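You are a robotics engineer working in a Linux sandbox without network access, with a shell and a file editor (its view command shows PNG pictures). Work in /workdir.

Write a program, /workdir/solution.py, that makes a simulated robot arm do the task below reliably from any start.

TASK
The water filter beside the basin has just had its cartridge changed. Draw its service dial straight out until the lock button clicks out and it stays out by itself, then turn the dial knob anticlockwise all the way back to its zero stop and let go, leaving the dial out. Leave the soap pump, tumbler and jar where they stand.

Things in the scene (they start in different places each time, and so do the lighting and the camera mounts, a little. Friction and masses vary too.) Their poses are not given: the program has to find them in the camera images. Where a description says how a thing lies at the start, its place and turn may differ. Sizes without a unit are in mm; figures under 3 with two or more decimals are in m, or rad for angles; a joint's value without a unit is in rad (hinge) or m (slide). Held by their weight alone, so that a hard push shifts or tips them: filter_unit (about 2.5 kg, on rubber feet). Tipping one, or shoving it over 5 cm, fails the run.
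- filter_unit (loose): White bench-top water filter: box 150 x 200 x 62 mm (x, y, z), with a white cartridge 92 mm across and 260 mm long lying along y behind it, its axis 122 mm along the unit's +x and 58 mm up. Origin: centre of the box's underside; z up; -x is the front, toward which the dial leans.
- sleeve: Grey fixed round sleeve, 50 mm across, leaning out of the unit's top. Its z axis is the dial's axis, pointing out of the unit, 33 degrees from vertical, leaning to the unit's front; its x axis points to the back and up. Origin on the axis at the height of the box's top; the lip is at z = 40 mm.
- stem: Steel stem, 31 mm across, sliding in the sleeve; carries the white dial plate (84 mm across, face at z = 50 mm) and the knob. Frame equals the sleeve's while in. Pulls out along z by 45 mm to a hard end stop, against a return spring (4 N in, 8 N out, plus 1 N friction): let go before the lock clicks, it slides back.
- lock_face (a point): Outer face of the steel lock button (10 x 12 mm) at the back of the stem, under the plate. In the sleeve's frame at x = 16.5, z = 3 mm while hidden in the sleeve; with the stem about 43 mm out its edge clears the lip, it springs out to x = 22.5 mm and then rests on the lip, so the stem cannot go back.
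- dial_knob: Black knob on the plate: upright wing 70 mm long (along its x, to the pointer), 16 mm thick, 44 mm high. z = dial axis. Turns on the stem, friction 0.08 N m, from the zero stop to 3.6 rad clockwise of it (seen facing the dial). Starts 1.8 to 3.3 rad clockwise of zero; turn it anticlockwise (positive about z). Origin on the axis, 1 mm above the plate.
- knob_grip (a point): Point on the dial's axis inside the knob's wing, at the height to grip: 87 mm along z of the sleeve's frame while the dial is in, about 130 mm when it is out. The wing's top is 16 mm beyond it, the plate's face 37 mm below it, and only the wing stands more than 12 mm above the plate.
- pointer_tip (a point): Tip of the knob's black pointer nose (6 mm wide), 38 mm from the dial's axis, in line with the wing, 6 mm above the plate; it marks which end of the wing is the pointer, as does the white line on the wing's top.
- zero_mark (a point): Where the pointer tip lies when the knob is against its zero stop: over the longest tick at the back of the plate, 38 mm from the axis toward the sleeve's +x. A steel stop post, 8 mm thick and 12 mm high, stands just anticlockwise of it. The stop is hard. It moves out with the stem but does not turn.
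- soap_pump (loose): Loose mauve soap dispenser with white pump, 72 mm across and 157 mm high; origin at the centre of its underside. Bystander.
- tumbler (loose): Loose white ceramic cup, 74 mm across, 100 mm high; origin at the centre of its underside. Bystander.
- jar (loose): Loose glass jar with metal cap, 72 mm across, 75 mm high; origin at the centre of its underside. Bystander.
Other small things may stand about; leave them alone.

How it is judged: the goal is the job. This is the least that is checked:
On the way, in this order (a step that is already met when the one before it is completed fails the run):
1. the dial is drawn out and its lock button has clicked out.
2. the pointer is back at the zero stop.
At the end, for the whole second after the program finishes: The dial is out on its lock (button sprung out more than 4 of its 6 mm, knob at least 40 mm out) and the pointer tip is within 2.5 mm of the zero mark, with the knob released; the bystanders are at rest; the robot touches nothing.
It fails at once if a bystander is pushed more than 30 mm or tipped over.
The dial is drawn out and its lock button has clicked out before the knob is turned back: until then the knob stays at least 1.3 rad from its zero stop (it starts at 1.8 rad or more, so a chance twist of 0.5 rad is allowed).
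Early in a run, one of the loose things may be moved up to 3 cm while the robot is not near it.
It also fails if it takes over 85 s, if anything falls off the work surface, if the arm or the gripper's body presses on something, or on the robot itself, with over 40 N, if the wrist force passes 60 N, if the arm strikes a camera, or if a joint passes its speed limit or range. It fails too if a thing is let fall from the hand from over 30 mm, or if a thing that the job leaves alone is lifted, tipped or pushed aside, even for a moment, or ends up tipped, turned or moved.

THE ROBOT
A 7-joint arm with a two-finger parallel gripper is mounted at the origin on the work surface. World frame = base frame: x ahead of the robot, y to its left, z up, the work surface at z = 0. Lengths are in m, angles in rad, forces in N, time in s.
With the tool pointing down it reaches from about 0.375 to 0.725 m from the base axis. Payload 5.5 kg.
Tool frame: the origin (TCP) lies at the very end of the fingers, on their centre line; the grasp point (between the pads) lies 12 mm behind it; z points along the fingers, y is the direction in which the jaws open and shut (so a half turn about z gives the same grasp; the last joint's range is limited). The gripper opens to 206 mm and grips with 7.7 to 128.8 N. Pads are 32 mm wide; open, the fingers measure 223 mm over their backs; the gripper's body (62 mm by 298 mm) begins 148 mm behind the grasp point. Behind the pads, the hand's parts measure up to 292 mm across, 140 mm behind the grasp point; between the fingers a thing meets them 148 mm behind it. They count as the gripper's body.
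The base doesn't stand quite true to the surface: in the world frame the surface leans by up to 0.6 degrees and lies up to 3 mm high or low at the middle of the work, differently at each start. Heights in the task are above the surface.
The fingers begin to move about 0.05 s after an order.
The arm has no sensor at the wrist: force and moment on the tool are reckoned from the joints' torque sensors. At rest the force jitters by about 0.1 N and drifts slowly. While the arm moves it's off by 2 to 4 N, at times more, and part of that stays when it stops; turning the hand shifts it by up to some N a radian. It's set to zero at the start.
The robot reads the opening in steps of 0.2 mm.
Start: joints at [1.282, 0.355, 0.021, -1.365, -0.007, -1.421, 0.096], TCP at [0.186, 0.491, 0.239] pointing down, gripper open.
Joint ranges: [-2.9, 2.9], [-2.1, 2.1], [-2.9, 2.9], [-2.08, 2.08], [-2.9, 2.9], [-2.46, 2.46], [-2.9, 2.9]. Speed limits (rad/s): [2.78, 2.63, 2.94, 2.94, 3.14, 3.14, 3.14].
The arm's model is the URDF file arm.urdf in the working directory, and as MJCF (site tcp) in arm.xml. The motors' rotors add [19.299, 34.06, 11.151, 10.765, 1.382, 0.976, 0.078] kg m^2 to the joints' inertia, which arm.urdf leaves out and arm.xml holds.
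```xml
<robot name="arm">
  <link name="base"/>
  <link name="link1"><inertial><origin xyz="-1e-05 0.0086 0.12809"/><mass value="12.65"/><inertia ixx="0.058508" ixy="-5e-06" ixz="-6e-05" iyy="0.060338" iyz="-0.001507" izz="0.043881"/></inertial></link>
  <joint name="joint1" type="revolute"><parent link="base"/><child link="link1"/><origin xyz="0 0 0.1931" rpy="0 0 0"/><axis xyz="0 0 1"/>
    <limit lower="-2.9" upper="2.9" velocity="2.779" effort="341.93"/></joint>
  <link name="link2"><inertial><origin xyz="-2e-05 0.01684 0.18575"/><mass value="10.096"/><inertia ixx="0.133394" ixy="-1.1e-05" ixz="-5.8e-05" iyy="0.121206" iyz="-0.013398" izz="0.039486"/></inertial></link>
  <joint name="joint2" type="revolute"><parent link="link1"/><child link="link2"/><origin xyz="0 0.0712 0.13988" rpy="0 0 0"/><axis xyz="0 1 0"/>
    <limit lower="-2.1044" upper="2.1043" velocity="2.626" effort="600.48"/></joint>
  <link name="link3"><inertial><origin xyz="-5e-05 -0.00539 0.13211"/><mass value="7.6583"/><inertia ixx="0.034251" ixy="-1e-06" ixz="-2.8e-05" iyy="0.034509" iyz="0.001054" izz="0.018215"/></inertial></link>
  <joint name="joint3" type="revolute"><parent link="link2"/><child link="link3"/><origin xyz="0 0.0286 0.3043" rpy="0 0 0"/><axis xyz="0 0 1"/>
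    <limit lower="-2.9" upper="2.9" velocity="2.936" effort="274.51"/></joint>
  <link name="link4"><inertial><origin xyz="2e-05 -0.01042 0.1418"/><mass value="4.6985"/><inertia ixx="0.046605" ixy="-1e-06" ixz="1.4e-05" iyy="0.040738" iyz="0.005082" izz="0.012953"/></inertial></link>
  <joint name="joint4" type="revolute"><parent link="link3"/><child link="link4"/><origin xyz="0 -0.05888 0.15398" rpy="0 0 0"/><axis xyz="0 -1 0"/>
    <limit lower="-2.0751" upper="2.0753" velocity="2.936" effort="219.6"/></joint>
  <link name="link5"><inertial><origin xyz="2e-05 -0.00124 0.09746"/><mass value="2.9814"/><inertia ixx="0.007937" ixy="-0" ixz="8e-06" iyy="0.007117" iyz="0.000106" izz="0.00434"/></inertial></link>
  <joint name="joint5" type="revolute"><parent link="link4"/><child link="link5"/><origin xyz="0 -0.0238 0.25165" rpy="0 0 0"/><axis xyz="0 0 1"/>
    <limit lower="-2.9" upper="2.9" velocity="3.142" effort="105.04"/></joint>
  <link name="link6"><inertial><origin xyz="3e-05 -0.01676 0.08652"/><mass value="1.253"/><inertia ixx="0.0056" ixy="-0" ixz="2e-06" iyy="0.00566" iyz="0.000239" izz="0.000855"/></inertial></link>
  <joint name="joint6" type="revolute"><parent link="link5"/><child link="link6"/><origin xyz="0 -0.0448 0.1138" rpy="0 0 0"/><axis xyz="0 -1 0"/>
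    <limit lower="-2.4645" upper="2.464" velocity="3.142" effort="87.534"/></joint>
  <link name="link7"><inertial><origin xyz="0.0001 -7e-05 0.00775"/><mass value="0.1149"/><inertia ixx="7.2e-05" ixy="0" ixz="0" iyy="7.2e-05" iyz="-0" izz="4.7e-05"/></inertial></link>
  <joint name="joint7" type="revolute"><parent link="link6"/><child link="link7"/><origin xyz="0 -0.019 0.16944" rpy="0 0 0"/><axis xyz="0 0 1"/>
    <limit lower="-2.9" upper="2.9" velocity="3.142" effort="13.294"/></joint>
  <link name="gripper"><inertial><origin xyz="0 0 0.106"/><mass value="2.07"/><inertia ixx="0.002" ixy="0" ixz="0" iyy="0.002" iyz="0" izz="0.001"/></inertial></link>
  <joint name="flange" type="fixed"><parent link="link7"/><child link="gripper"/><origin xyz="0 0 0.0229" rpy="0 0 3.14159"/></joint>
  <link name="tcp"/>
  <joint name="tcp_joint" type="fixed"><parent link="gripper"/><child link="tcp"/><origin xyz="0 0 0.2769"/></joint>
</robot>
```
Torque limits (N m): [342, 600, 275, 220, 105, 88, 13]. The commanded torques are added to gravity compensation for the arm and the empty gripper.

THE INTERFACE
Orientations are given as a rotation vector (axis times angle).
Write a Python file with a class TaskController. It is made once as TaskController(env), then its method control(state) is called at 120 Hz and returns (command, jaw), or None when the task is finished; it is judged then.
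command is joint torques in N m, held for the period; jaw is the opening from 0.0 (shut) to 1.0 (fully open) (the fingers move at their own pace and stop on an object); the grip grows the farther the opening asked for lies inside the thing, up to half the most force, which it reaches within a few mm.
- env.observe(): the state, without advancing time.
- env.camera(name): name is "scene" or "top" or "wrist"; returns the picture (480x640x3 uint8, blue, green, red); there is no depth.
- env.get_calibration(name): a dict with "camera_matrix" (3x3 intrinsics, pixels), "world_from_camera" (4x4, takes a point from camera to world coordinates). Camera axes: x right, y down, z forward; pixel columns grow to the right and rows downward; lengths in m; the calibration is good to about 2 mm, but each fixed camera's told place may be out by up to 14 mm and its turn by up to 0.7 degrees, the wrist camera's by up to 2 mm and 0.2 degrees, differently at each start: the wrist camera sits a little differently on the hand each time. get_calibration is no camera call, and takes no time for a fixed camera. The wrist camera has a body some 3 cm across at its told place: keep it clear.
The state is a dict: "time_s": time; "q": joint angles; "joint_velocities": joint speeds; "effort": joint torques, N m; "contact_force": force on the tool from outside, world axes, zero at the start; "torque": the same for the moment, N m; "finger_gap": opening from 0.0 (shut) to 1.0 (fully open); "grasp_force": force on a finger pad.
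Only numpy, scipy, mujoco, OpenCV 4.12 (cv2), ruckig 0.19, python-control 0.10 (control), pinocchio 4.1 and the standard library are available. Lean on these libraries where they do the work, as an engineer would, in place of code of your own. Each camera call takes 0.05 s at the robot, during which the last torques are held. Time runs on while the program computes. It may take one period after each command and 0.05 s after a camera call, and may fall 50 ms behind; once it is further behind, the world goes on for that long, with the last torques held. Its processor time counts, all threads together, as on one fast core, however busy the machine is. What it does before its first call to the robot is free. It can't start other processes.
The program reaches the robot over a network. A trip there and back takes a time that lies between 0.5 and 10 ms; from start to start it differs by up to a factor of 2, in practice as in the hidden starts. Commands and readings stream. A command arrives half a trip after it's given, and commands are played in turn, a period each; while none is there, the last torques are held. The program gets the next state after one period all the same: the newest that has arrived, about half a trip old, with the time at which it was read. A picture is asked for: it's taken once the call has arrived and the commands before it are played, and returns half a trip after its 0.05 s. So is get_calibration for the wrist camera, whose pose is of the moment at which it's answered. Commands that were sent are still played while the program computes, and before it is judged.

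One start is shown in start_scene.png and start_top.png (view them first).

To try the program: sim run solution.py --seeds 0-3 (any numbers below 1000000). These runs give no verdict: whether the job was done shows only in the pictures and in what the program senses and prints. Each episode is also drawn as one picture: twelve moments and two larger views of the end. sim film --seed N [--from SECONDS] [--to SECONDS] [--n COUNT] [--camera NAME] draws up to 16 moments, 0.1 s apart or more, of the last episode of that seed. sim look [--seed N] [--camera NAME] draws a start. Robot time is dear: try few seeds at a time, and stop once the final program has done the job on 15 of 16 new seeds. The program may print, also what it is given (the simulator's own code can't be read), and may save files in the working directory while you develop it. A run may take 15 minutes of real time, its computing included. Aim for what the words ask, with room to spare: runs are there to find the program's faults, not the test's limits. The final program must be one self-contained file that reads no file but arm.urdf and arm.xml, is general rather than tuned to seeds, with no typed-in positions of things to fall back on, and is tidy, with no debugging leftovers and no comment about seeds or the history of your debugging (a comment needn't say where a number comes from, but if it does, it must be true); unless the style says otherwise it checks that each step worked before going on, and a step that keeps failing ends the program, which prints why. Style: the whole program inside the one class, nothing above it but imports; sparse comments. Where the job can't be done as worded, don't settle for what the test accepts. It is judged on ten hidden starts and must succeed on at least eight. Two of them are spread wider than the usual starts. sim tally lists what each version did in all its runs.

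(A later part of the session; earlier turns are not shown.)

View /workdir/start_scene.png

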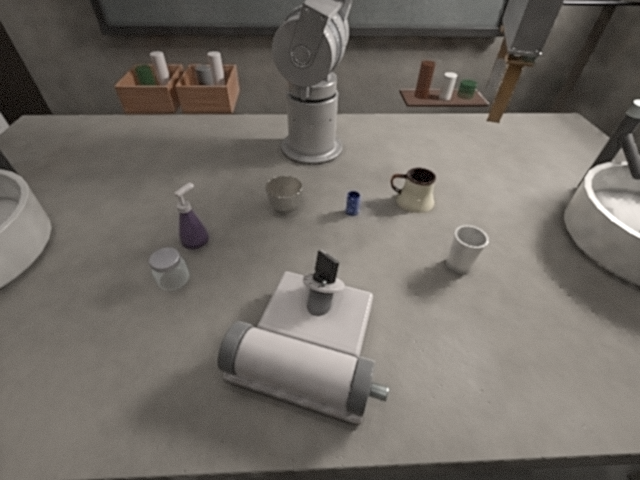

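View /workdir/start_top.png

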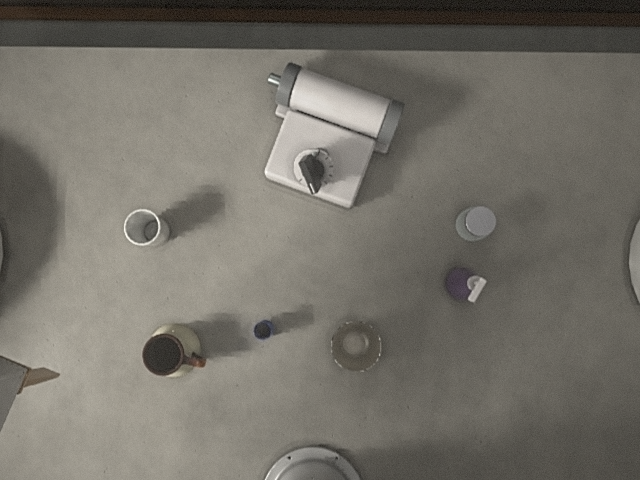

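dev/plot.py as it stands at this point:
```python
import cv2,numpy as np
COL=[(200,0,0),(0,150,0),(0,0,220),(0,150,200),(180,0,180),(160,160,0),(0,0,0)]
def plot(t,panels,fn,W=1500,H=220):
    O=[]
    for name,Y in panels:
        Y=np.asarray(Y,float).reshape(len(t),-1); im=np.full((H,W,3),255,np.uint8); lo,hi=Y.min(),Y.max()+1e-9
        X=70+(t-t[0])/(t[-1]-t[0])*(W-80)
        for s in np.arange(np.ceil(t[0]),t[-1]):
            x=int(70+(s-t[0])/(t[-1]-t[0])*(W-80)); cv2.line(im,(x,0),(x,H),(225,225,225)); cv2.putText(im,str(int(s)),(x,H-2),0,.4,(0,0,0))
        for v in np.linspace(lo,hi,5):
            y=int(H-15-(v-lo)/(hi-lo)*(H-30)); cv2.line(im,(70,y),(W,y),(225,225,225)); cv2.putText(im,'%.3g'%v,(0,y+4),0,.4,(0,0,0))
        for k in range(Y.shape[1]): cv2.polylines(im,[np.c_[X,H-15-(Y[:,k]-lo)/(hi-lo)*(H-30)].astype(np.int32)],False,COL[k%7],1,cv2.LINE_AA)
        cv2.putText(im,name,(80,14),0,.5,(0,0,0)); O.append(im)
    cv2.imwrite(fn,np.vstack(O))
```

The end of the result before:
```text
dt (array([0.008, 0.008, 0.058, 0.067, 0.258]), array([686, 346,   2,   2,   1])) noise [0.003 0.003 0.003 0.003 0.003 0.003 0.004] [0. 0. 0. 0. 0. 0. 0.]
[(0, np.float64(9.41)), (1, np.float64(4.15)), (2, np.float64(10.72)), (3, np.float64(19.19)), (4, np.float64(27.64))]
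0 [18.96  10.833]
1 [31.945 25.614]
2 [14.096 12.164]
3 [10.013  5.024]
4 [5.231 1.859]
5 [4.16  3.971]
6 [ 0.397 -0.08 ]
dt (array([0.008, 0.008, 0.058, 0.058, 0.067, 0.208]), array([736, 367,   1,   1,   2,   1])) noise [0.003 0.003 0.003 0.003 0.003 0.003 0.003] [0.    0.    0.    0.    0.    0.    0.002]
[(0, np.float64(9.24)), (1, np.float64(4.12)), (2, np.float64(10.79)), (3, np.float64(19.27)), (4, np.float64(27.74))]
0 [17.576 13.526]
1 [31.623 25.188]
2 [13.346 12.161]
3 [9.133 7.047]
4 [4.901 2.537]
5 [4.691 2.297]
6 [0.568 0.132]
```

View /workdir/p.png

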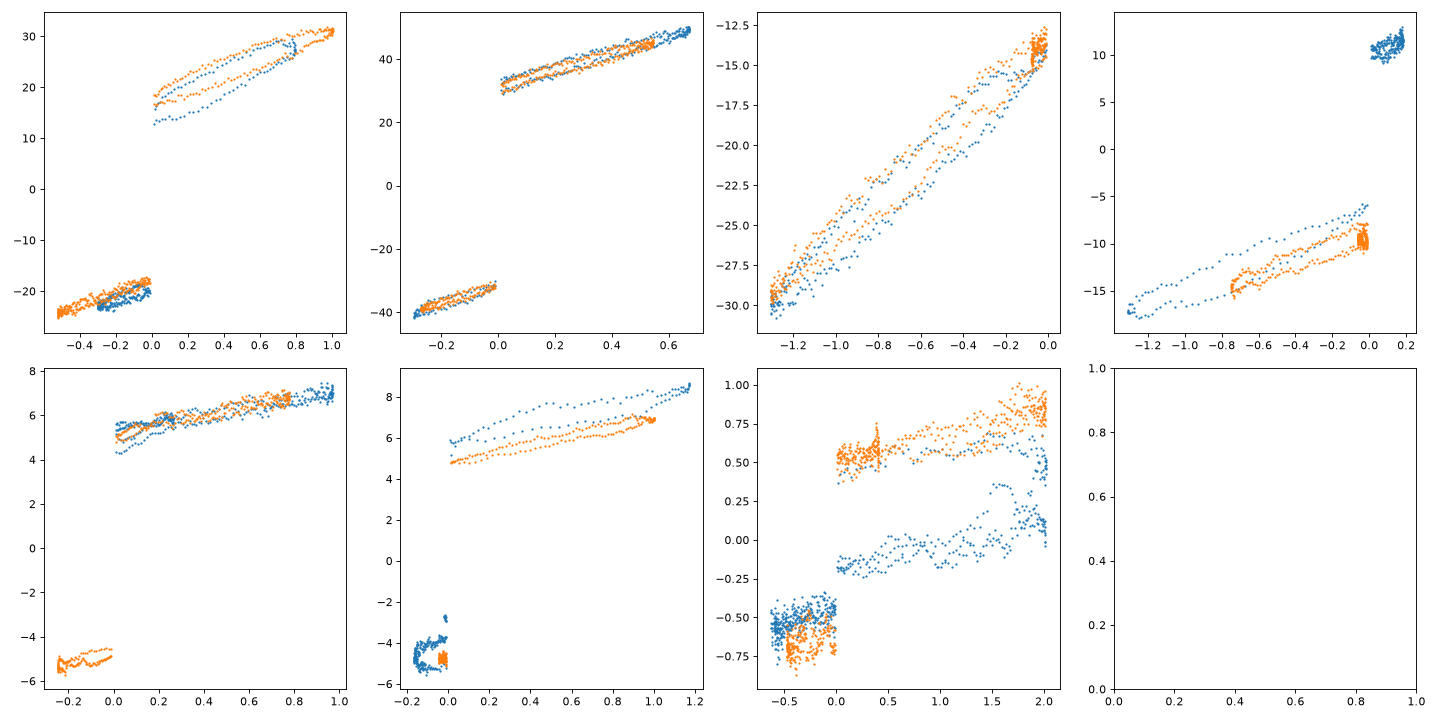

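```bash
cd /workdir; python - <<'E'
import sys; sys.path.insert(0,'/workdir/dev')
from plot import *; import pickle,glob
s,l=pickle.load(open(sorted(glob.glob('/workdir/data/c*.pkl'))[0],'rb')); L=np.array(l); t=L[:,0]
q,v,qr,vr,ar,tau,eff=[L[:,1+7*i:8+7*i] for i in range(7)]; F=L[:,50:53]; M=L[:,53:56]
plot(t,[('v',v),('err',qr-vr*.012-q),('tau7,eff7',np.c_[tau[:,6],eff[:,6]]),('tau6',np.c_[tau[:,5],eff[:,5]]),('F',F),('M',M)],'/workdir/p.png')
E
```

View /workdir/p.png

View /workdir/pics/film_3_1.png

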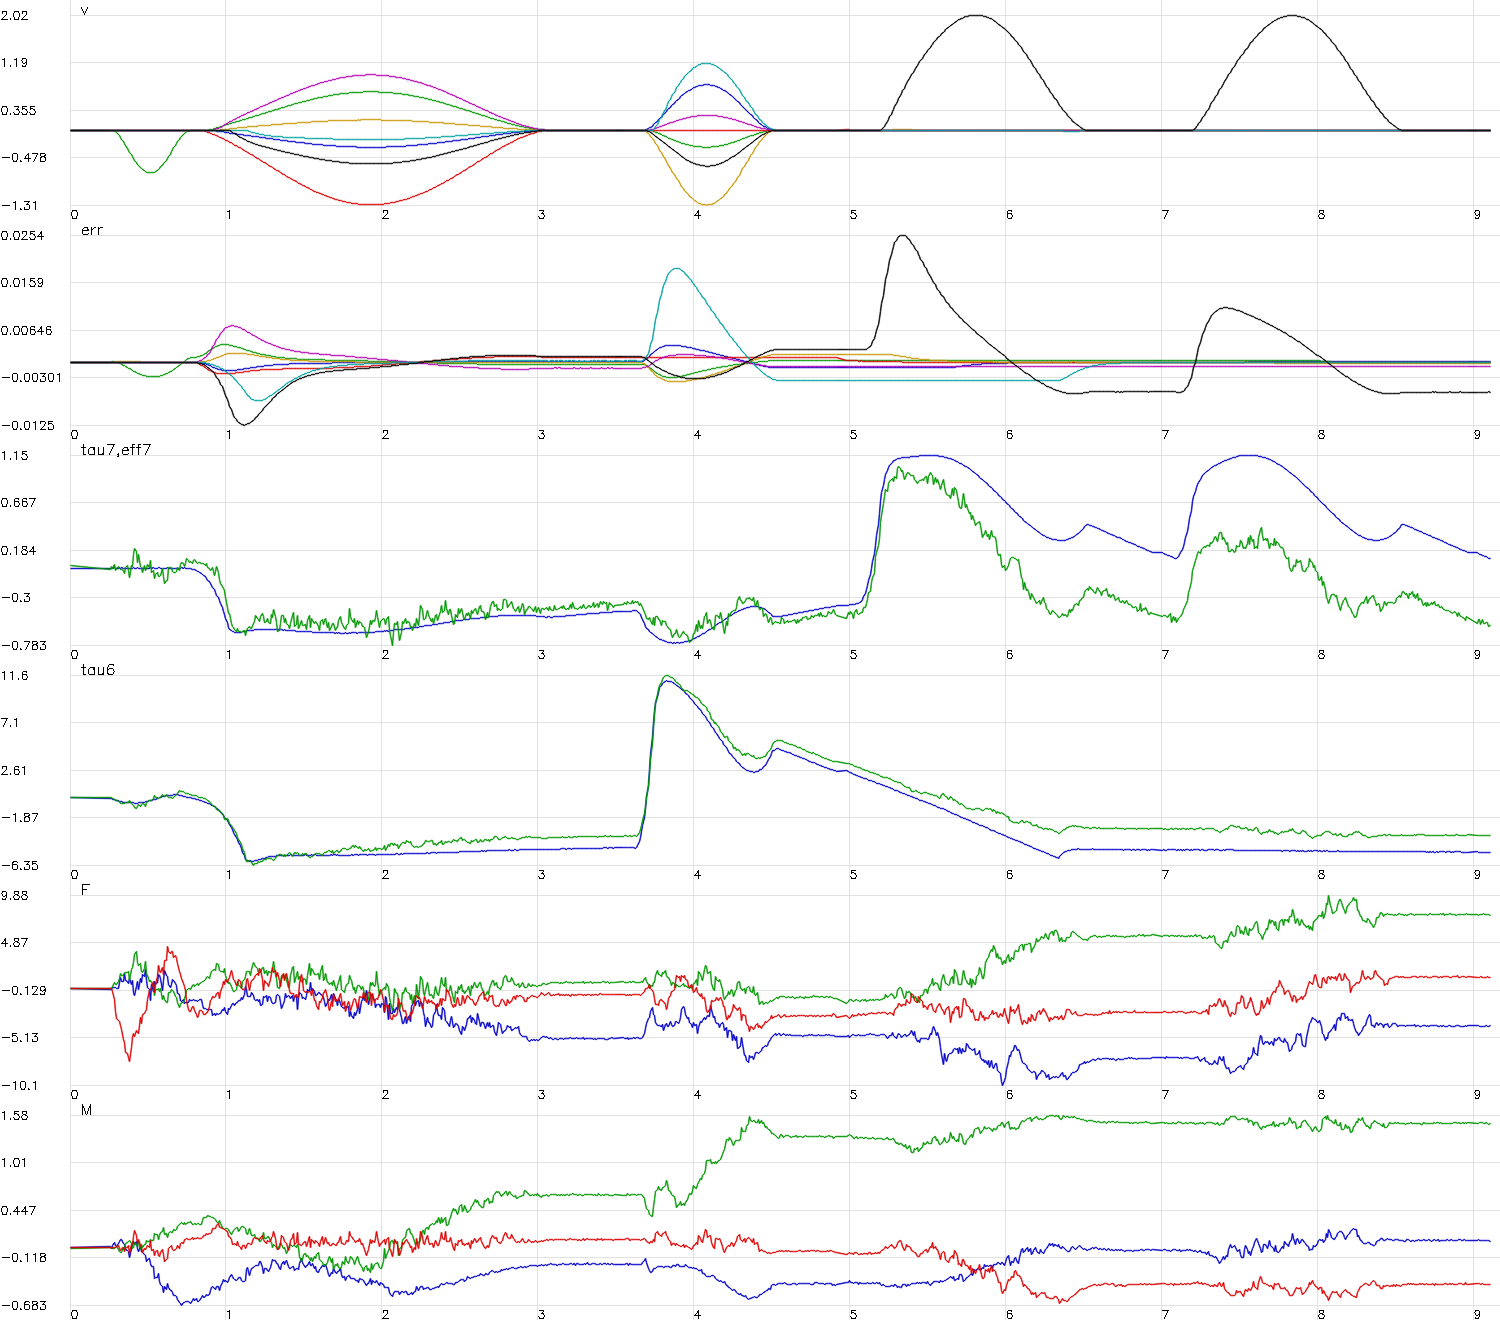

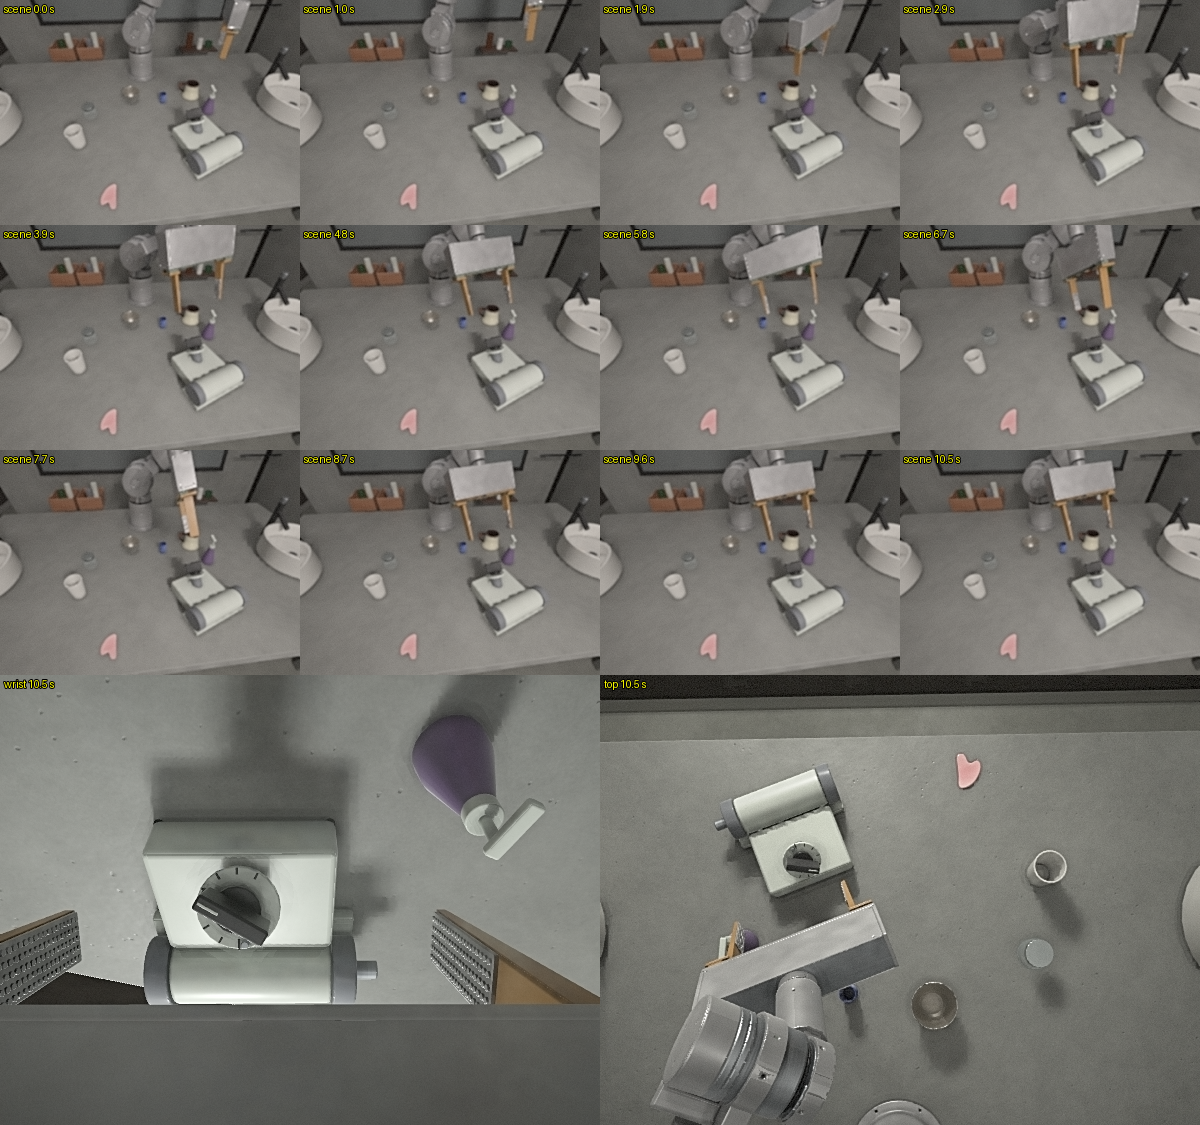

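```bash
cd /workdir; cat > solution.py <<'E'
import cv2
import mujoco
import numpy as np
import ruckig
from scipy.optimize import least_squares
from scipy.spatial.transform import Rotation


class TaskController:
    """Draws the filter's dial out onto its lock and turns the knob back to its zero stop.

    The plate frame has the sleeve's axes and its origin on the face of the dial plate.
    The knob's angle and the hand's twist count clockwise from the zero stop.
    """

    DT = 1 / 120
    LAG = 0.010
    ATTEMPTS = 4
    DEADLINE = 62.0

    LEAN = np.radians(33)
    SLEEVE = np.array([-0.008, 0.0, 0.062])
    PLATE_Z = 0.050
    WING_TOP = 0.053
    STROKE = 0.045
    LOCKED = 0.043

    GRIP_HEIGHT = 0.022
    CLEAR_HEIGHT = 0.072
    LOOK_HEIGHT = 0.135
    FULL_GAP = 0.206
    LOOK_GAP = 0.105
    APPROACH_GAP = 0.044
    GRIP_GAP = 0.014
    WING_THICKNESS = 0.016
    ZERO_TOLERANCE = 0.04

    ELBOW_SWING = -1.65
    WRIST_RANGE = 2.8
    SPEED = np.array([1.0, 1.0, 1.3, 1.3, 1.6, 1.6, 2.0])
    DRY_FRICTION = np.array([18.0, 31.0, 13.5, 9.8, 5.0, 4.7, 0.52])
    VISCOUS_FRICTION = np.array([12.0, 25.0, 12.0, 6.0, 2.2, 2.5, 0.15])

    PIXEL = 0.0005

    class Failure(Exception):
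        pass

    def __init__(self, env):
        self.env = env
        self.model = mujoco.MjModel.from_xml_path("arm.xml")
        self.data = mujoco.MjData(self.model)
        self.make_templates()
        self.state = env.observe()
        self.q_ref = np.array(self.state["q"], float)
        self.v_ref = np.zeros(7)
        self.a_ref = np.zeros(7)
        self.integral = np.zeros(7)
        self.resting = False
        self.gap = self.LOOK_GAP
        self.force = np.zeros(3)
        self.tare = np.zeros(3)
        self.plate = np.eye(4)
        self.angle = 0.0
        self.out = False
        self.mount = np.zeros(6)
        self.mount_spread = np.array([0.0012] * 3 + [0.002] * 3)
        self.arm_q = self.q_ref.copy()
        self.height = self.twist = 0.0
        self.job = self.run()

    def control(self, state):
        self.state = state
        self.force += 0.2 * (np.asarray(state["contact_force"]) - self.force)
        try:
            next(self.job)
        except StopIteration:
            return None
        except self.Failure as failure:
            print(f"Giving up: {failure}")
            return None
        return self.servo(), self.gap / self.FULL_GAP

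    # The job

    def run(self):
        yield from self.find_unit()
        views = []
        trouble = "the dial was not seen"
        for _ in range(self.ATTEMPTS):
            if self.state["time_s"] > self.DEADLINE:
                break
            try:
                yield from self.survey(views)
                yield from self.work_dial()
                views = [(yield from self.look())]
                self.fit(views)
                if self.out and abs(self.angle) < self.ZERO_TOLERANCE:
                    print(f"Done: the dial stays out, pointer {self.angle:+.3f} rad from zero.")
                    yield from self.rest()
                    return
                trouble = f"dial {'out' if self.out else 'in'}, pointer {self.angle:+.2f} rad from zero"
            except self.Failure as failure:
                trouble = str(failure)
                views = []
            print(f"Not done yet: {trouble}")
        raise self.Failure(trouble)

    def find_unit(self):
        for _ in range(self.ATTEMPTS):
            yield from self.rest()
            if self.search_outline(self.picture("top")):
                break
        else:
            raise self.Failure("the filter is not in the top picture")
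        lifted = self.q_ref.copy()
        lifted[1] -= 0.25
        yield from self.move_joints(lifted)

    def survey(self, views):
        """Views from above and from two sides of the axis fix the dial and the camera mount."""
        if not views:
            upright = self.plate @ self.frame(z=0.04) @ self.frame(rotvec=(0, 0.33, 0))
            yield from self.move_joints(self.solve_arm(upright @ self.frame(z=0.14)))
            views.append((yield from self.look()))
            self.fit(views)
            twist = self.grip_twist()
            yield from self.hover(twist - np.copysign(2.2, self.arm_q[6] + twist))
            views.append((yield from self.look()))
            self.fit(views)
        yield from self.hover(self.grip_twist())
        views.append((yield from self.look()))
        self.mount = self.fit(views)
        self.mount_spread = np.array([0.0005] * 3 + [0.001] * 3)

    def work_dial(self):
        try:
            yield from self.grip()
            if not self.out:
                yield from self.draw_out()
            yield from self.turn_back()
        except self.Failure:
            yield from self.let_go()
            raise
        yield from self.let_go()

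    def grip_twist(self):
        """Of the two ways to hold the wing, the one that lets joint 7 turn it farthest."""
        heights = (self.GRIP_HEIGHT, self.GRIP_HEIGHT + (0 if self.out else self.STROKE))
        wrist = []
        for height in heights:
            self.arm_q = self.solve_arm(self.plate @ self.frame(z=height))
            wrist.append(self.arm_q[6])
        if max(wrist) + self.angle < self.WRIST_RANGE:
            return self.angle
        return self.angle - np.pi

    def grip(self):
        twist = self.grip_twist()
        self.arm_q = self.q_ref - self.twist * np.eye(7)[6]
        self.gap = self.APPROACH_GAP
        yield from self.slide(self.CLEAR_HEIGHT, 0.12, twist=twist)
        yield from self.zero_force()
        blocked = yield from self.slide(self.GRIP_HEIGHT, 0.06, stop=lambda: np.linalg.norm(self.load()) > 10)
        if blocked:
            raise self.Failure("the fingers met something on the way to the wing")
        yield from self.zero_force()
        for gap in np.r_[np.linspace(self.APPROACH_GAP, 0.022, 30), np.linspace(0.022, self.GRIP_GAP, 50), [self.GRIP_GAP] * 40]:
            self.gap = gap
            yield from self.follow(comply=True)
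        if not self.holding():
            raise self.Failure("the wing is not between the fingers")

    def draw_out(self):
        start = self.height
        yield from self.slide(start + 0.039, 0.03, comply=True, stop=lambda: self.load()[2] < -16)
        spring = yield from self.mean_pull()
        yield from self.slide(start + self.STROKE + 0.004, 0.005, comply=True, stop=lambda: -self.load()[2] > spring + 4)
        yield from self.mean_pull()
        if self.height - start < self.LOCKED - 0.001 or not self.holding():
            raise self.Failure("the dial did not come out to its end stop")
        # Easing back, the spring's pull on the hand vanishes only if the lock takes it over.
        locked = yield from self.slide(self.height - 0.007, 0.004, comply=True, stop=lambda: -self.load()[2] < spring - 7)
        if not locked:
            yield from self.slide(start, 0.03, comply=True, stop=lambda: self.load()[2] > 6)
            raise self.Failure("the lock did not catch")
        drawn = self.height - start
        self.plate = self.plate @ self.frame(z=drawn)
        self.height -= drawn
        self.out = True

    def turn_back(self):
        zero = self.twist - self.angle
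        limit = -self.WRIST_RANGE - self.arm_q[6]
        before = self.load()
        strained = lambda: np.linalg.norm(self.load() - before) > 25
        lag = lambda: self.state["q"][6] - (self.q_ref[6] - self.LAG * self.v_ref[6])
        if self.angle > 0.12:
            if (yield from self.spin(max(zero + 0.12, limit), 1.0, lambda: strained() or lag() > 0.02)):
                raise self.Failure("the knob jammed before its zero stop")
        if zero - 0.15 > limit:
            if not (yield from self.spin(zero - 0.15, 0.12, lambda: strained() or lag() > 0.012)):
                raise self.Failure("the zero stop was not felt")

    def let_go(self):
        self.twist += self.state["q"][6] - self.q_ref[6]
        self.q_ref[6] = self.state["q"][6]
        for gap in np.r_[np.linspace(self.gap, 0.020, 40), [self.APPROACH_GAP] * 40]:
            self.gap = gap
            yield from self.follow()
        if self.state["finger_gap"] * self.FULL_GAP < self.WING_THICKNESS + 0.010:
            raise self.Failure("the fingers did not open")
        yield from self.slide(self.LOOK_HEIGHT, 0.12)
        self.gap = self.LOOK_GAP
        yield from self.wait(0.4)

    def holding(self):
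        gap = self.state["finger_gap"] * self.FULL_GAP
        return abs(gap - self.WING_THICKNESS) < 0.003 and self.state["grasp_force"] > 5

    def load(self):
        return (self.force - self.tare) @ self.plate[:3, :3]

    def zero_force(self):
        yield from self.wait(0.25)
        self.tare = self.force.copy()

    def mean_pull(self):
        pulls = []
        for _ in range(24):
            yield from self.follow(comply=True)
            pulls.append(-self.load()[2])
        return np.mean(pulls[12:])

    # Motion

    @staticmethod
    def frame(x=0.0, y=0.0, z=0.0, rotvec=(0.0, 0.0, 0.0)):
        pose = np.eye(4)
        pose[:3, :3] = cv2.Rodrigues(np.array(rotvec, float))[0]
        pose[:3, 3] = x, y, z
        return pose

    def kinematics(self, q):
        self.data.qpos[:] = q
        mujoco.mj_kinematics(self.model, self.data)
        mujoco.mj_comPos(self.model, self.data)
        jacobian = np.zeros((6, 7))
        mujoco.mj_jacSite(self.model, self.data, jacobian[:3], jacobian[3:], 0)
        return self.data.site_xpos[0].copy(), self.data.site_xmat[0].reshape(3, 3).copy(), jacobian

    def refine_arm(self, target, q, steps):
        """Points the hand down the target's z. The elbow swings aside to reach in close to the base."""
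        weight = np.array([1000.0] * 3 + [100.0] * 3)
        low, high = self.model.jnt_range.T
        for _ in range(steps):
            position, rotation, jacobian = self.kinematics(q)
            turn = cv2.Rodrigues(target[:3, :3] * (1, -1, -1) @ rotation.T)[0].ravel()
            error = weight * np.r_[target[:3, 3] - position, turn]
            jacobian *= weight[:, None]
            excess = q - np.clip(q, low + 0.05, high - 0.05)
            stiffness = np.where(excess != 0, 1e6, 0.0)
            gradient = jacobian.T @ error - stiffness * excess
            stiffness[2] += 1
            gradient[2] += self.ELBOW_SWING - q[2]
            step = np.linalg.solve(jacobian.T @ jacobian + np.diag(stiffness + 0.01), gradient)
            q = q + step * min(1.0, 0.2 / (np.abs(step).max() + 1e-12))
        return q

    def solve_arm(self, target):
        bearing = np.arctan2(target[1, 3], target[0, 3])
        q = self.refine_arm(target, np.array([bearing + 0.8, 1.0, self.ELBOW_SWING, -1.8, 1.5, -1.2, -1.0]), 60)
        position, rotation, _ = self.kinematics(q)
        if np.linalg.norm(position - target[:3, 3]) > 0.002 or -rotation[:, 2] @ target[:3, 2] < np.cos(0.1):
            raise self.Failure("the dial is out of the arm's reach")
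        return q

    def profile(self, start, goal, speed, acceleration):
        request = ruckig.InputParameter(len(start))
        request.current_position, request.target_position = list(start), list(goal)
        request.max_velocity, request.max_acceleration = list(speed), list(acceleration)
        request.max_jerk = [8 * a for a in acceleration]
        request.synchronization = ruckig.Synchronization.Phase
        trajectory = ruckig.Trajectory(len(start))
        ruckig.Ruckig(len(start)).calculate(request, trajectory)
        for t in np.arange(self.DT, trajectory.duration + self.DT, self.DT):
            yield np.array(trajectory.at_time(min(t, trajectory.duration))[0])

    def command(self, q):
        q = np.r_[q[:6], np.clip(q[6], -self.WRIST_RANGE, self.WRIST_RANGE)]
        velocity = np.clip((q - self.q_ref) / self.DT, -1.1 * self.SPEED, 1.1 * self.SPEED)
        self.a_ref = np.clip((velocity - self.v_ref) / self.DT, -3 * self.SPEED, 3 * self.SPEED)
        self.q_ref, self.v_ref = self.q_ref + velocity * self.DT, velocity
        self.resting = False
        yield

    def wait(self, seconds):
        for _ in range(round(seconds / self.DT)):
            yield from self.command(self.q_ref)

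    def rest(self):
        """Leaves the arm to its joint friction, so that it stays put during pictures and computing."""
        yield from self.wait(0.15)
        self.resting = True
        for _ in range(6):
            yield

    def move_joints(self, goal):
        for q in self.profile(self.q_ref, goal, self.SPEED, 2 * self.SPEED):
            yield from self.command(q)

    def hover(self, twist):
        self.height = self.LOOK_HEIGHT
        self.arm_q = self.solve_arm(self.plate @ self.frame(z=self.height))
        goal = self.arm_q.copy()
        goal[6] = np.clip(goal[6] + twist, -self.WRIST_RANGE, self.WRIST_RANGE)
        self.twist = goal[6] - self.arm_q[6]
        yield from self.move_joints(goal)

    def follow(self, comply=False):
        """One period on the dial's axis; when complying, the axis gives way to sideways force."""
        if comply:
            side = self.load()[:2]
            side = np.clip(side - np.clip(side, -2.5, 2.5), -10, 10)
            self.plate = self.plate @ self.frame(*(0.0004 * self.DT * side))
        self.arm_q = self.refine_arm(self.plate @ self.frame(z=self.height), self.arm_q, 2)
        yield from self.command(self.arm_q + self.twist * np.eye(7)[6])

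    def slide(self, height, speed, twist=None, comply=False, stop=lambda: False):
        start, goal = (self.height, self.twist), (height, self.twist if twist is None else twist)
        for self.height, self.twist in self.profile(start, goal, (speed, 1.0), (0.3, 3.0)):
            yield from self.follow(comply)
            if stop():
                return True
        return False

    def spin(self, twist, speed, stop):
        for (self.twist,) in self.profile([self.twist], [twist], [speed], [2.0]):
            yield from self.follow()
            if stop():
                return True
        return False

    def servo(self):
        if self.resting:
            self.integral[:] = 0
            return np.zeros(7)
        q, velocity = np.asarray(self.state["q"]), np.asarray(self.state["joint_velocities"])
        error = self.q_ref - self.LAG * self.v_ref - q
        slip = self.v_ref - self.LAG * self.a_ref - velocity
        model, data = self.model, self.data
        gravity, dynamics = np.zeros(7), np.zeros(7)
        data.qpos[:], data.qvel[:] = q, 0
        mujoco.mj_forward(model, data)
        mujoco.mj_rne(model, data, 0, gravity)
        data.qvel[:] = self.v_ref
        mujoco.mj_forward(model, data)
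        mujoco.mj_rne(model, data, 0, dynamics)
        inertial = np.zeros(7)
        mujoco.mj_mulM(model, data, inertial, self.a_ref + 600 * error + 38 * slip)
        bound = 0.3 * self.DRY_FRICTION
        self.integral = np.clip(self.integral + 1000 * self.DRY_FRICTION * error * self.DT, -bound, bound)
        friction = 0.85 * self.DRY_FRICTION * np.clip((self.v_ref + 10 * error) / 0.003, -1, 1)
        return inertial + dynamics - gravity + friction + self.VISCOUS_FRICTION * self.v_ref + self.integral

    # Vision

    def picture(self, name):
        gray = cv2.cvtColor(self.env.camera(name), cv2.COLOR_BGR2GRAY).astype(np.float32)
        calibration = self.env.get_calibration(name)
        return {"gray": gray, "K": np.array(calibration["camera_matrix"]),
                "camera": np.array(calibration["world_from_camera"])}

    @staticmethod
    def project(points, intrinsics, camera):
        local = (points - camera[:3, 3]) @ camera[:3, :3]
        return local[..., :2] / local[..., 2:] * np.diag(intrinsics)[:2] + intrinsics[:2, 2]

    @staticmethod
    def outline():
        """Points and tangents on the edges of the box and the cartridge, in the unit's frame."""
        edges = [((x, y, 60), (0, 1, 0)) for x in (-73, 76, 168) for y in np.linspace(-85, 85, 10)]
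        edges += [((x, y, 60), (1, 0, 0)) for y in (-98, 98) for x in np.linspace(-60, 60, 10)]
        edges += [((122 + 46 * np.sin(a), y, 58 + 46 * np.cos(a)), (np.cos(a), 0, -np.sin(a)))
                  for y in (-130, -102, 102, 130) for a in np.linspace(-1, 1, 6)]
        points, tangents = np.array(edges).transpose(1, 0, 2)
        return points / 1000, tangents

    def search_outline(self, view):
        """Tries the unit's outline around every spot dark enough to be the knob."""
        def sample(image, points):
            pixels = np.rint(self.project(points, view["K"], view["camera"])).astype(int)
            return image[np.clip(pixels[..., 1], 0, image.shape[0] - 1), np.clip(pixels[..., 0], 0, image.shape[1] - 1)]

        image = np.log(cv2.GaussianBlur(view["gray"], (0, 0), 1.5) + 10)
        gradient = np.dstack([cv2.Sobel(image, -1, 1, 0), cv2.Sobel(image, -1, 0, 1)]) / 8
        darkness = cv2.dilate(image, np.ones((41, 41))) - image
        spots = np.mgrid[0.3:0.92:0.005, -0.6:0.6:0.005, 0:1].reshape(3, -1).T
        contrast = sample(darkness, spots + (0, 0, 0.12))
        spots = spots[np.argsort(-contrast)[:2000]]
        points, tangents = self.outline()
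        knob_to_origin = np.array([0.045, 0, 0])
        best = 0.0
        for yaw in np.arange(-1.5, 1.5, 0.06):
            rotation = Rotation.from_euler("z", yaw).as_matrix()
            along = tangents @ rotation.T @ view["camera"][:3, :2]
            along /= np.linalg.norm(along, axis=1, keepdims=True)
            found = sample(gradient, spots[:, None] + (points + knob_to_origin) @ rotation.T)
            across = np.abs(found[..., 0] * along[:, 1] - found[..., 1] * along[:, 0])
            scores = np.minimum(across - np.abs((found * along).sum(-1)), 0.05).mean(1)
            if scores.max() > best:
                best = scores.max()
                unit = self.frame(*(spots[scores.argmax()] + rotation @ knob_to_origin), rotvec=(0, 0, yaw))
                self.plate = unit @ self.frame(*self.SLEEVE, rotvec=(0, -self.LEAN, 0)) @ self.frame(z=self.PLATE_Z)
        self.outline_score = best
        return best > 0.015

    def make_templates(self):
        def draw(half_x, half_y, shade):
            nx, ny = round(half_x / self.PIXEL), round(half_y / self.PIXEL)
            y, x = np.mgrid[-4 * ny - 8:4 * ny + 9, -4 * nx - 8:4 * nx + 9] * self.PIXEL / 4
            return cv2.GaussianBlur(shade(x, y).astype(np.float32), (0, 0), 4)[8:-8:4, 8:-8:4].copy()

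        def bar(x, y, length, width):
            return (np.abs(x) < length / 2) & (np.abs(y) < width / 2)

        def ring(x, y):
            return sum(bar(x * np.cos(a) - y * np.sin(a) - radius, x * np.sin(a) + y * np.cos(a), length, 0.002)
                       for a, radius, length in self.ticks)

        self.ticks = [(0.0, 0.038, 0.012)] + [(k * np.pi / 6, 0.0375, 0.007) for k in range(1, 8)]
        self.line_ends = (0.011, 0.033)
        middle, length = np.mean(self.line_ends), np.ptp(self.line_ends)
        self.ring_template = draw(0.046, 0.046, ring)
        self.tick_templates = [draw(length / 2 + 0.002, 0.003, lambda x, y: bar(x, y, length, 0.002))
                               for _, _, length in self.ticks]
        self.wing_template = draw(0.034, 0.006, lambda x, y: bar(x - middle, y, length, 0.003))
        self.end_templates = [draw(0.006, 0.004, lambda x, y: bar(x - side * 0.0065, y, 0.016, 0.003)) for side in (1, -1)]

    def match(self, view, image, plane, template, reach):
        """Seeks a template around the origin of a plane; returns the score and the plane moved onto it."""
        margin = round(reach / self.PIXEL)
        size = np.array(template.shape[::-1]) + 2 * margin
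        corner = -(size - 1) / 2 * self.PIXEL
        local = np.linalg.solve(view["camera"] @ self.frame(*self.mount[:3], self.mount[3:]), plane @ self.frame(*corner))
        homography = view["K"] @ local[:3, [0, 1, 3]] * (self.PIXEL, self.PIXEL, 1)
        patch = cv2.warpPerspective(image, homography, tuple(size), flags=cv2.INTER_CUBIC | cv2.WARP_INVERSE_MAP)
        scores = cv2.matchTemplate(patch, template, cv2.TM_CCOEFF_NORMED)
        _, score, _, (column, row) = cv2.minMaxLoc(scores)
        if not (0 < column < 2 * margin and 0 < row < 2 * margin):
            return 0.0, plane
        peak = np.array([column, row], float) - margin
        for axis, (a, b, c) in enumerate((scores[row, column - 1:column + 2], scores[row - 1:row + 2, column])):
            peak[axis] += (c - a) / (2 * (2 * b - a - c) + 1e-9)
        return score, plane @ self.frame(*(peak * self.PIXEL))

    def look(self):
        yield from self.rest()
        return self.read_dial(self.picture("wrist"))

    def read_dial(self, view):
        """Finds the plate's ticks and the ends of the wing's white line in a wrist picture."""
        def turned(plane, clockwise):
            return plane @ self.frame(rotvec=(0, 0, -clockwise))

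        def best(results):
            return max(results, key=lambda result: result[0])

        shade = np.log(view["gray"] + 10)
        strokes = cv2.morphologyEx(shade, cv2.MORPH_BLACKHAT, cv2.getStructuringElement(cv2.MORPH_ELLIPSE, (7, 7)))
        rings = []
        for out in (False, True):
            plate = self.plate @ self.frame(z=self.LOCKED * (int(out) - int(self.out)))
            rings += [(*self.match(view, strokes, turned(plate, a), self.ring_template, 0.085), out)
                      for a in np.linspace(-0.12, 0.12, 9)]
        ring_score, plate, out = best(rings)
        top = plate @ self.frame(z=self.WING_TOP)
        wing_score, wing, angle = best((*self.match(view, view["gray"], turned(top, a), self.wing_template, 0.003), a)
                                       for a in np.arange(-0.3, 3.9, 0.03))
        camera = view["camera"] @ self.frame(*self.mount[:3], self.mount[3:])
        view["ticks"], view["line"] = [], []
        for (a, radius, _), template in zip(self.ticks, self.tick_templates):
            score, found = self.match(view, strokes, turned(plate, a) @ self.frame(radius), template, 0.0025)
            if score > 0.75:
                view["ticks"].append((radius * np.cos(a), -radius * np.sin(a), *self.project(found[:3, 3], view["K"], camera)))
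        for radius, template in zip(np.add(self.line_ends, (0.0015, -0.0015)), self.end_templates):
            score, found = self.match(view, view["gray"], wing @ self.frame(radius + 0), template, 0.003)
            if score > 0.7:
                view["line"].append((radius, 0.0, *self.project(found[:3, 3], view["K"], camera)))
        view["scores"] = ring_score, wing_score, [max(r[0] for r in rings if r[2] == o) for o in (False, True)]
        if len(view["ticks"]) < 3 or len(view["line"]) < 2:
            raise self.Failure("the dial's marks are not in the wrist picture")
        self.plate, self.angle, self.out = plate, angle, out
        return view

    def fit(self, views):
        """Fits the plate's pose and the knob's angle to the marks; returns the camera mount's error."""
        level = self.SLEEVE[2] + (self.PLATE_Z + self.LOCKED * self.out) * np.cos(self.LEAN)

        def plate_pose(x):
            return self.frame(*x[:3], (x[3], x[4], 0)) @ self.frame(rotvec=(0, 0, x[5])) @ self.frame(rotvec=(0, -self.LEAN, 0))

        def misses(x):
            plate = plate_pose(x)
            wing = plate @ self.frame(z=self.WING_TOP, rotvec=(0, 0, -x[6]))
            mount = self.frame(*x[7:10], x[10:])
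            result = []
            for view in views:
                for plane, marks in ((plate, np.array(view["ticks"])), (wing, np.array(view["line"]))):
                    points = marks[:, :2] @ plane[:3, :2].T + plane[:3, 3]
                    result.append(self.project(points, view["K"], view["camera"] @ mount) - marks[:, 2:])
            return np.vstack(result)

        def residuals(x):
            return np.r_[misses(x).ravel() / 0.3, (x[2] - level) / 0.003, x[3:5] / 0.005, (x[7:] - self.mount) / self.mount_spread]

        yaw = np.arctan2(-self.plate[0, 1], self.plate[1, 1])
        x = least_squares(residuals, np.r_[self.plate[:3, 3], 0, 0, yaw, self.angle, self.mount], x_scale="jac", loss="soft_l1").x
        miss = np.linalg.norm(misses(x), axis=1)
        self.debug = x, miss
        if np.percentile(miss, 85) > 1.2:
            raise self.Failure("the wrist pictures disagree about where the dial is")
        self.plate, self.angle = plate_pose(x), x[6]
        return x[7:]
E
cat > dev/tv.py <<'E'
import sys,glob,pickle,time; sys.path.insert(0,'.')
from solution import *
np.set_printoptions(precision=4,suppress=True,linewidth=170)
class Env:
    def observe(s): return {"q":np.zeros(7)}
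def V(s): return {"gray":cv2.cvtColor(s[1],cv2.COLOR_BGR2GRAY).astype(np.float32),"K":s[2],"camera":s[3]}
O=[]
for f in sorted(glob.glob('data/c*.pkl')):
    s,l=pickle.load(open(f,'rb')); c=TaskController(Env()); t0=time.time()
    print(c.search_outline(V(s[0])),c.outline_score,c.plate[:3,3],time.time()-t0); vs=[]
    for w in s:
        if w[0]!='wrist': continue
        v=V(w); t0=time.time()
        try: c.read_dial(v); vs.append(v); c.fit(vs)
        except c.Failure as e: print(e)
        print(v['scores'],len(v['ticks']),len(v['line']),c.out,c.debug[0],np.percentile(c.debug[1],[50,85,100]),time.time()-t0)
    row=[]
    for z,a in ((0,0),(c.WING_TOP,c.angle)):
        acc=[]
        for v in vs:
            x=c.debug[0]; loc=np.linalg.solve(v['camera']@c.frame(*x[7:10],x[10:]),c.plate@c.frame(z=z,rotvec=(0,0,-a))@c.frame(-.05,-.05))
            acc.append(cv2.warpPerspective(v['gray'],v['K']@loc[:3,[0,1,3]]*(1/8000,1/8000,1),(800,800),flags=cv2.INTER_CUBIC|cv2.WARP_INVERSE_MAP))
        im=np.clip(np.mean(acc,0)*1.3,0,255).astype(np.uint8); im=cv2.cvtColor(im,cv2.COLOR_GRAY2BGR)
        for k in range(0,800,40): cv2.circle(im,(k,400),1,(0,0,255),-1); cv2.circle(im,(400,k),1,(0,0,255),-1)
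        row.append(im)
    O.append(np.hstack(row))
cv2.imwrite('m.png',np.vstack(O))
E
python dev/tv.py
```

View /workdir/m.png

```text
True 0.03763982353419204 [0.6091 0.2284 0.1039] 0.8498759269714355
the dial's marks are not in the wrist picture
Traceback (most recent call last):
  File "/workdir/dev/tv.py", line 16, in <module>
    print(v['scores'],len(v['ticks']),len(v['line']),c.out,c.debug[0],np.percentile(c.debug[1],[50,85,100]),time.time()-t0)
                                                           ^^^^^^^
AttributeError: 'TaskController' object has no attribute 'debug'
```

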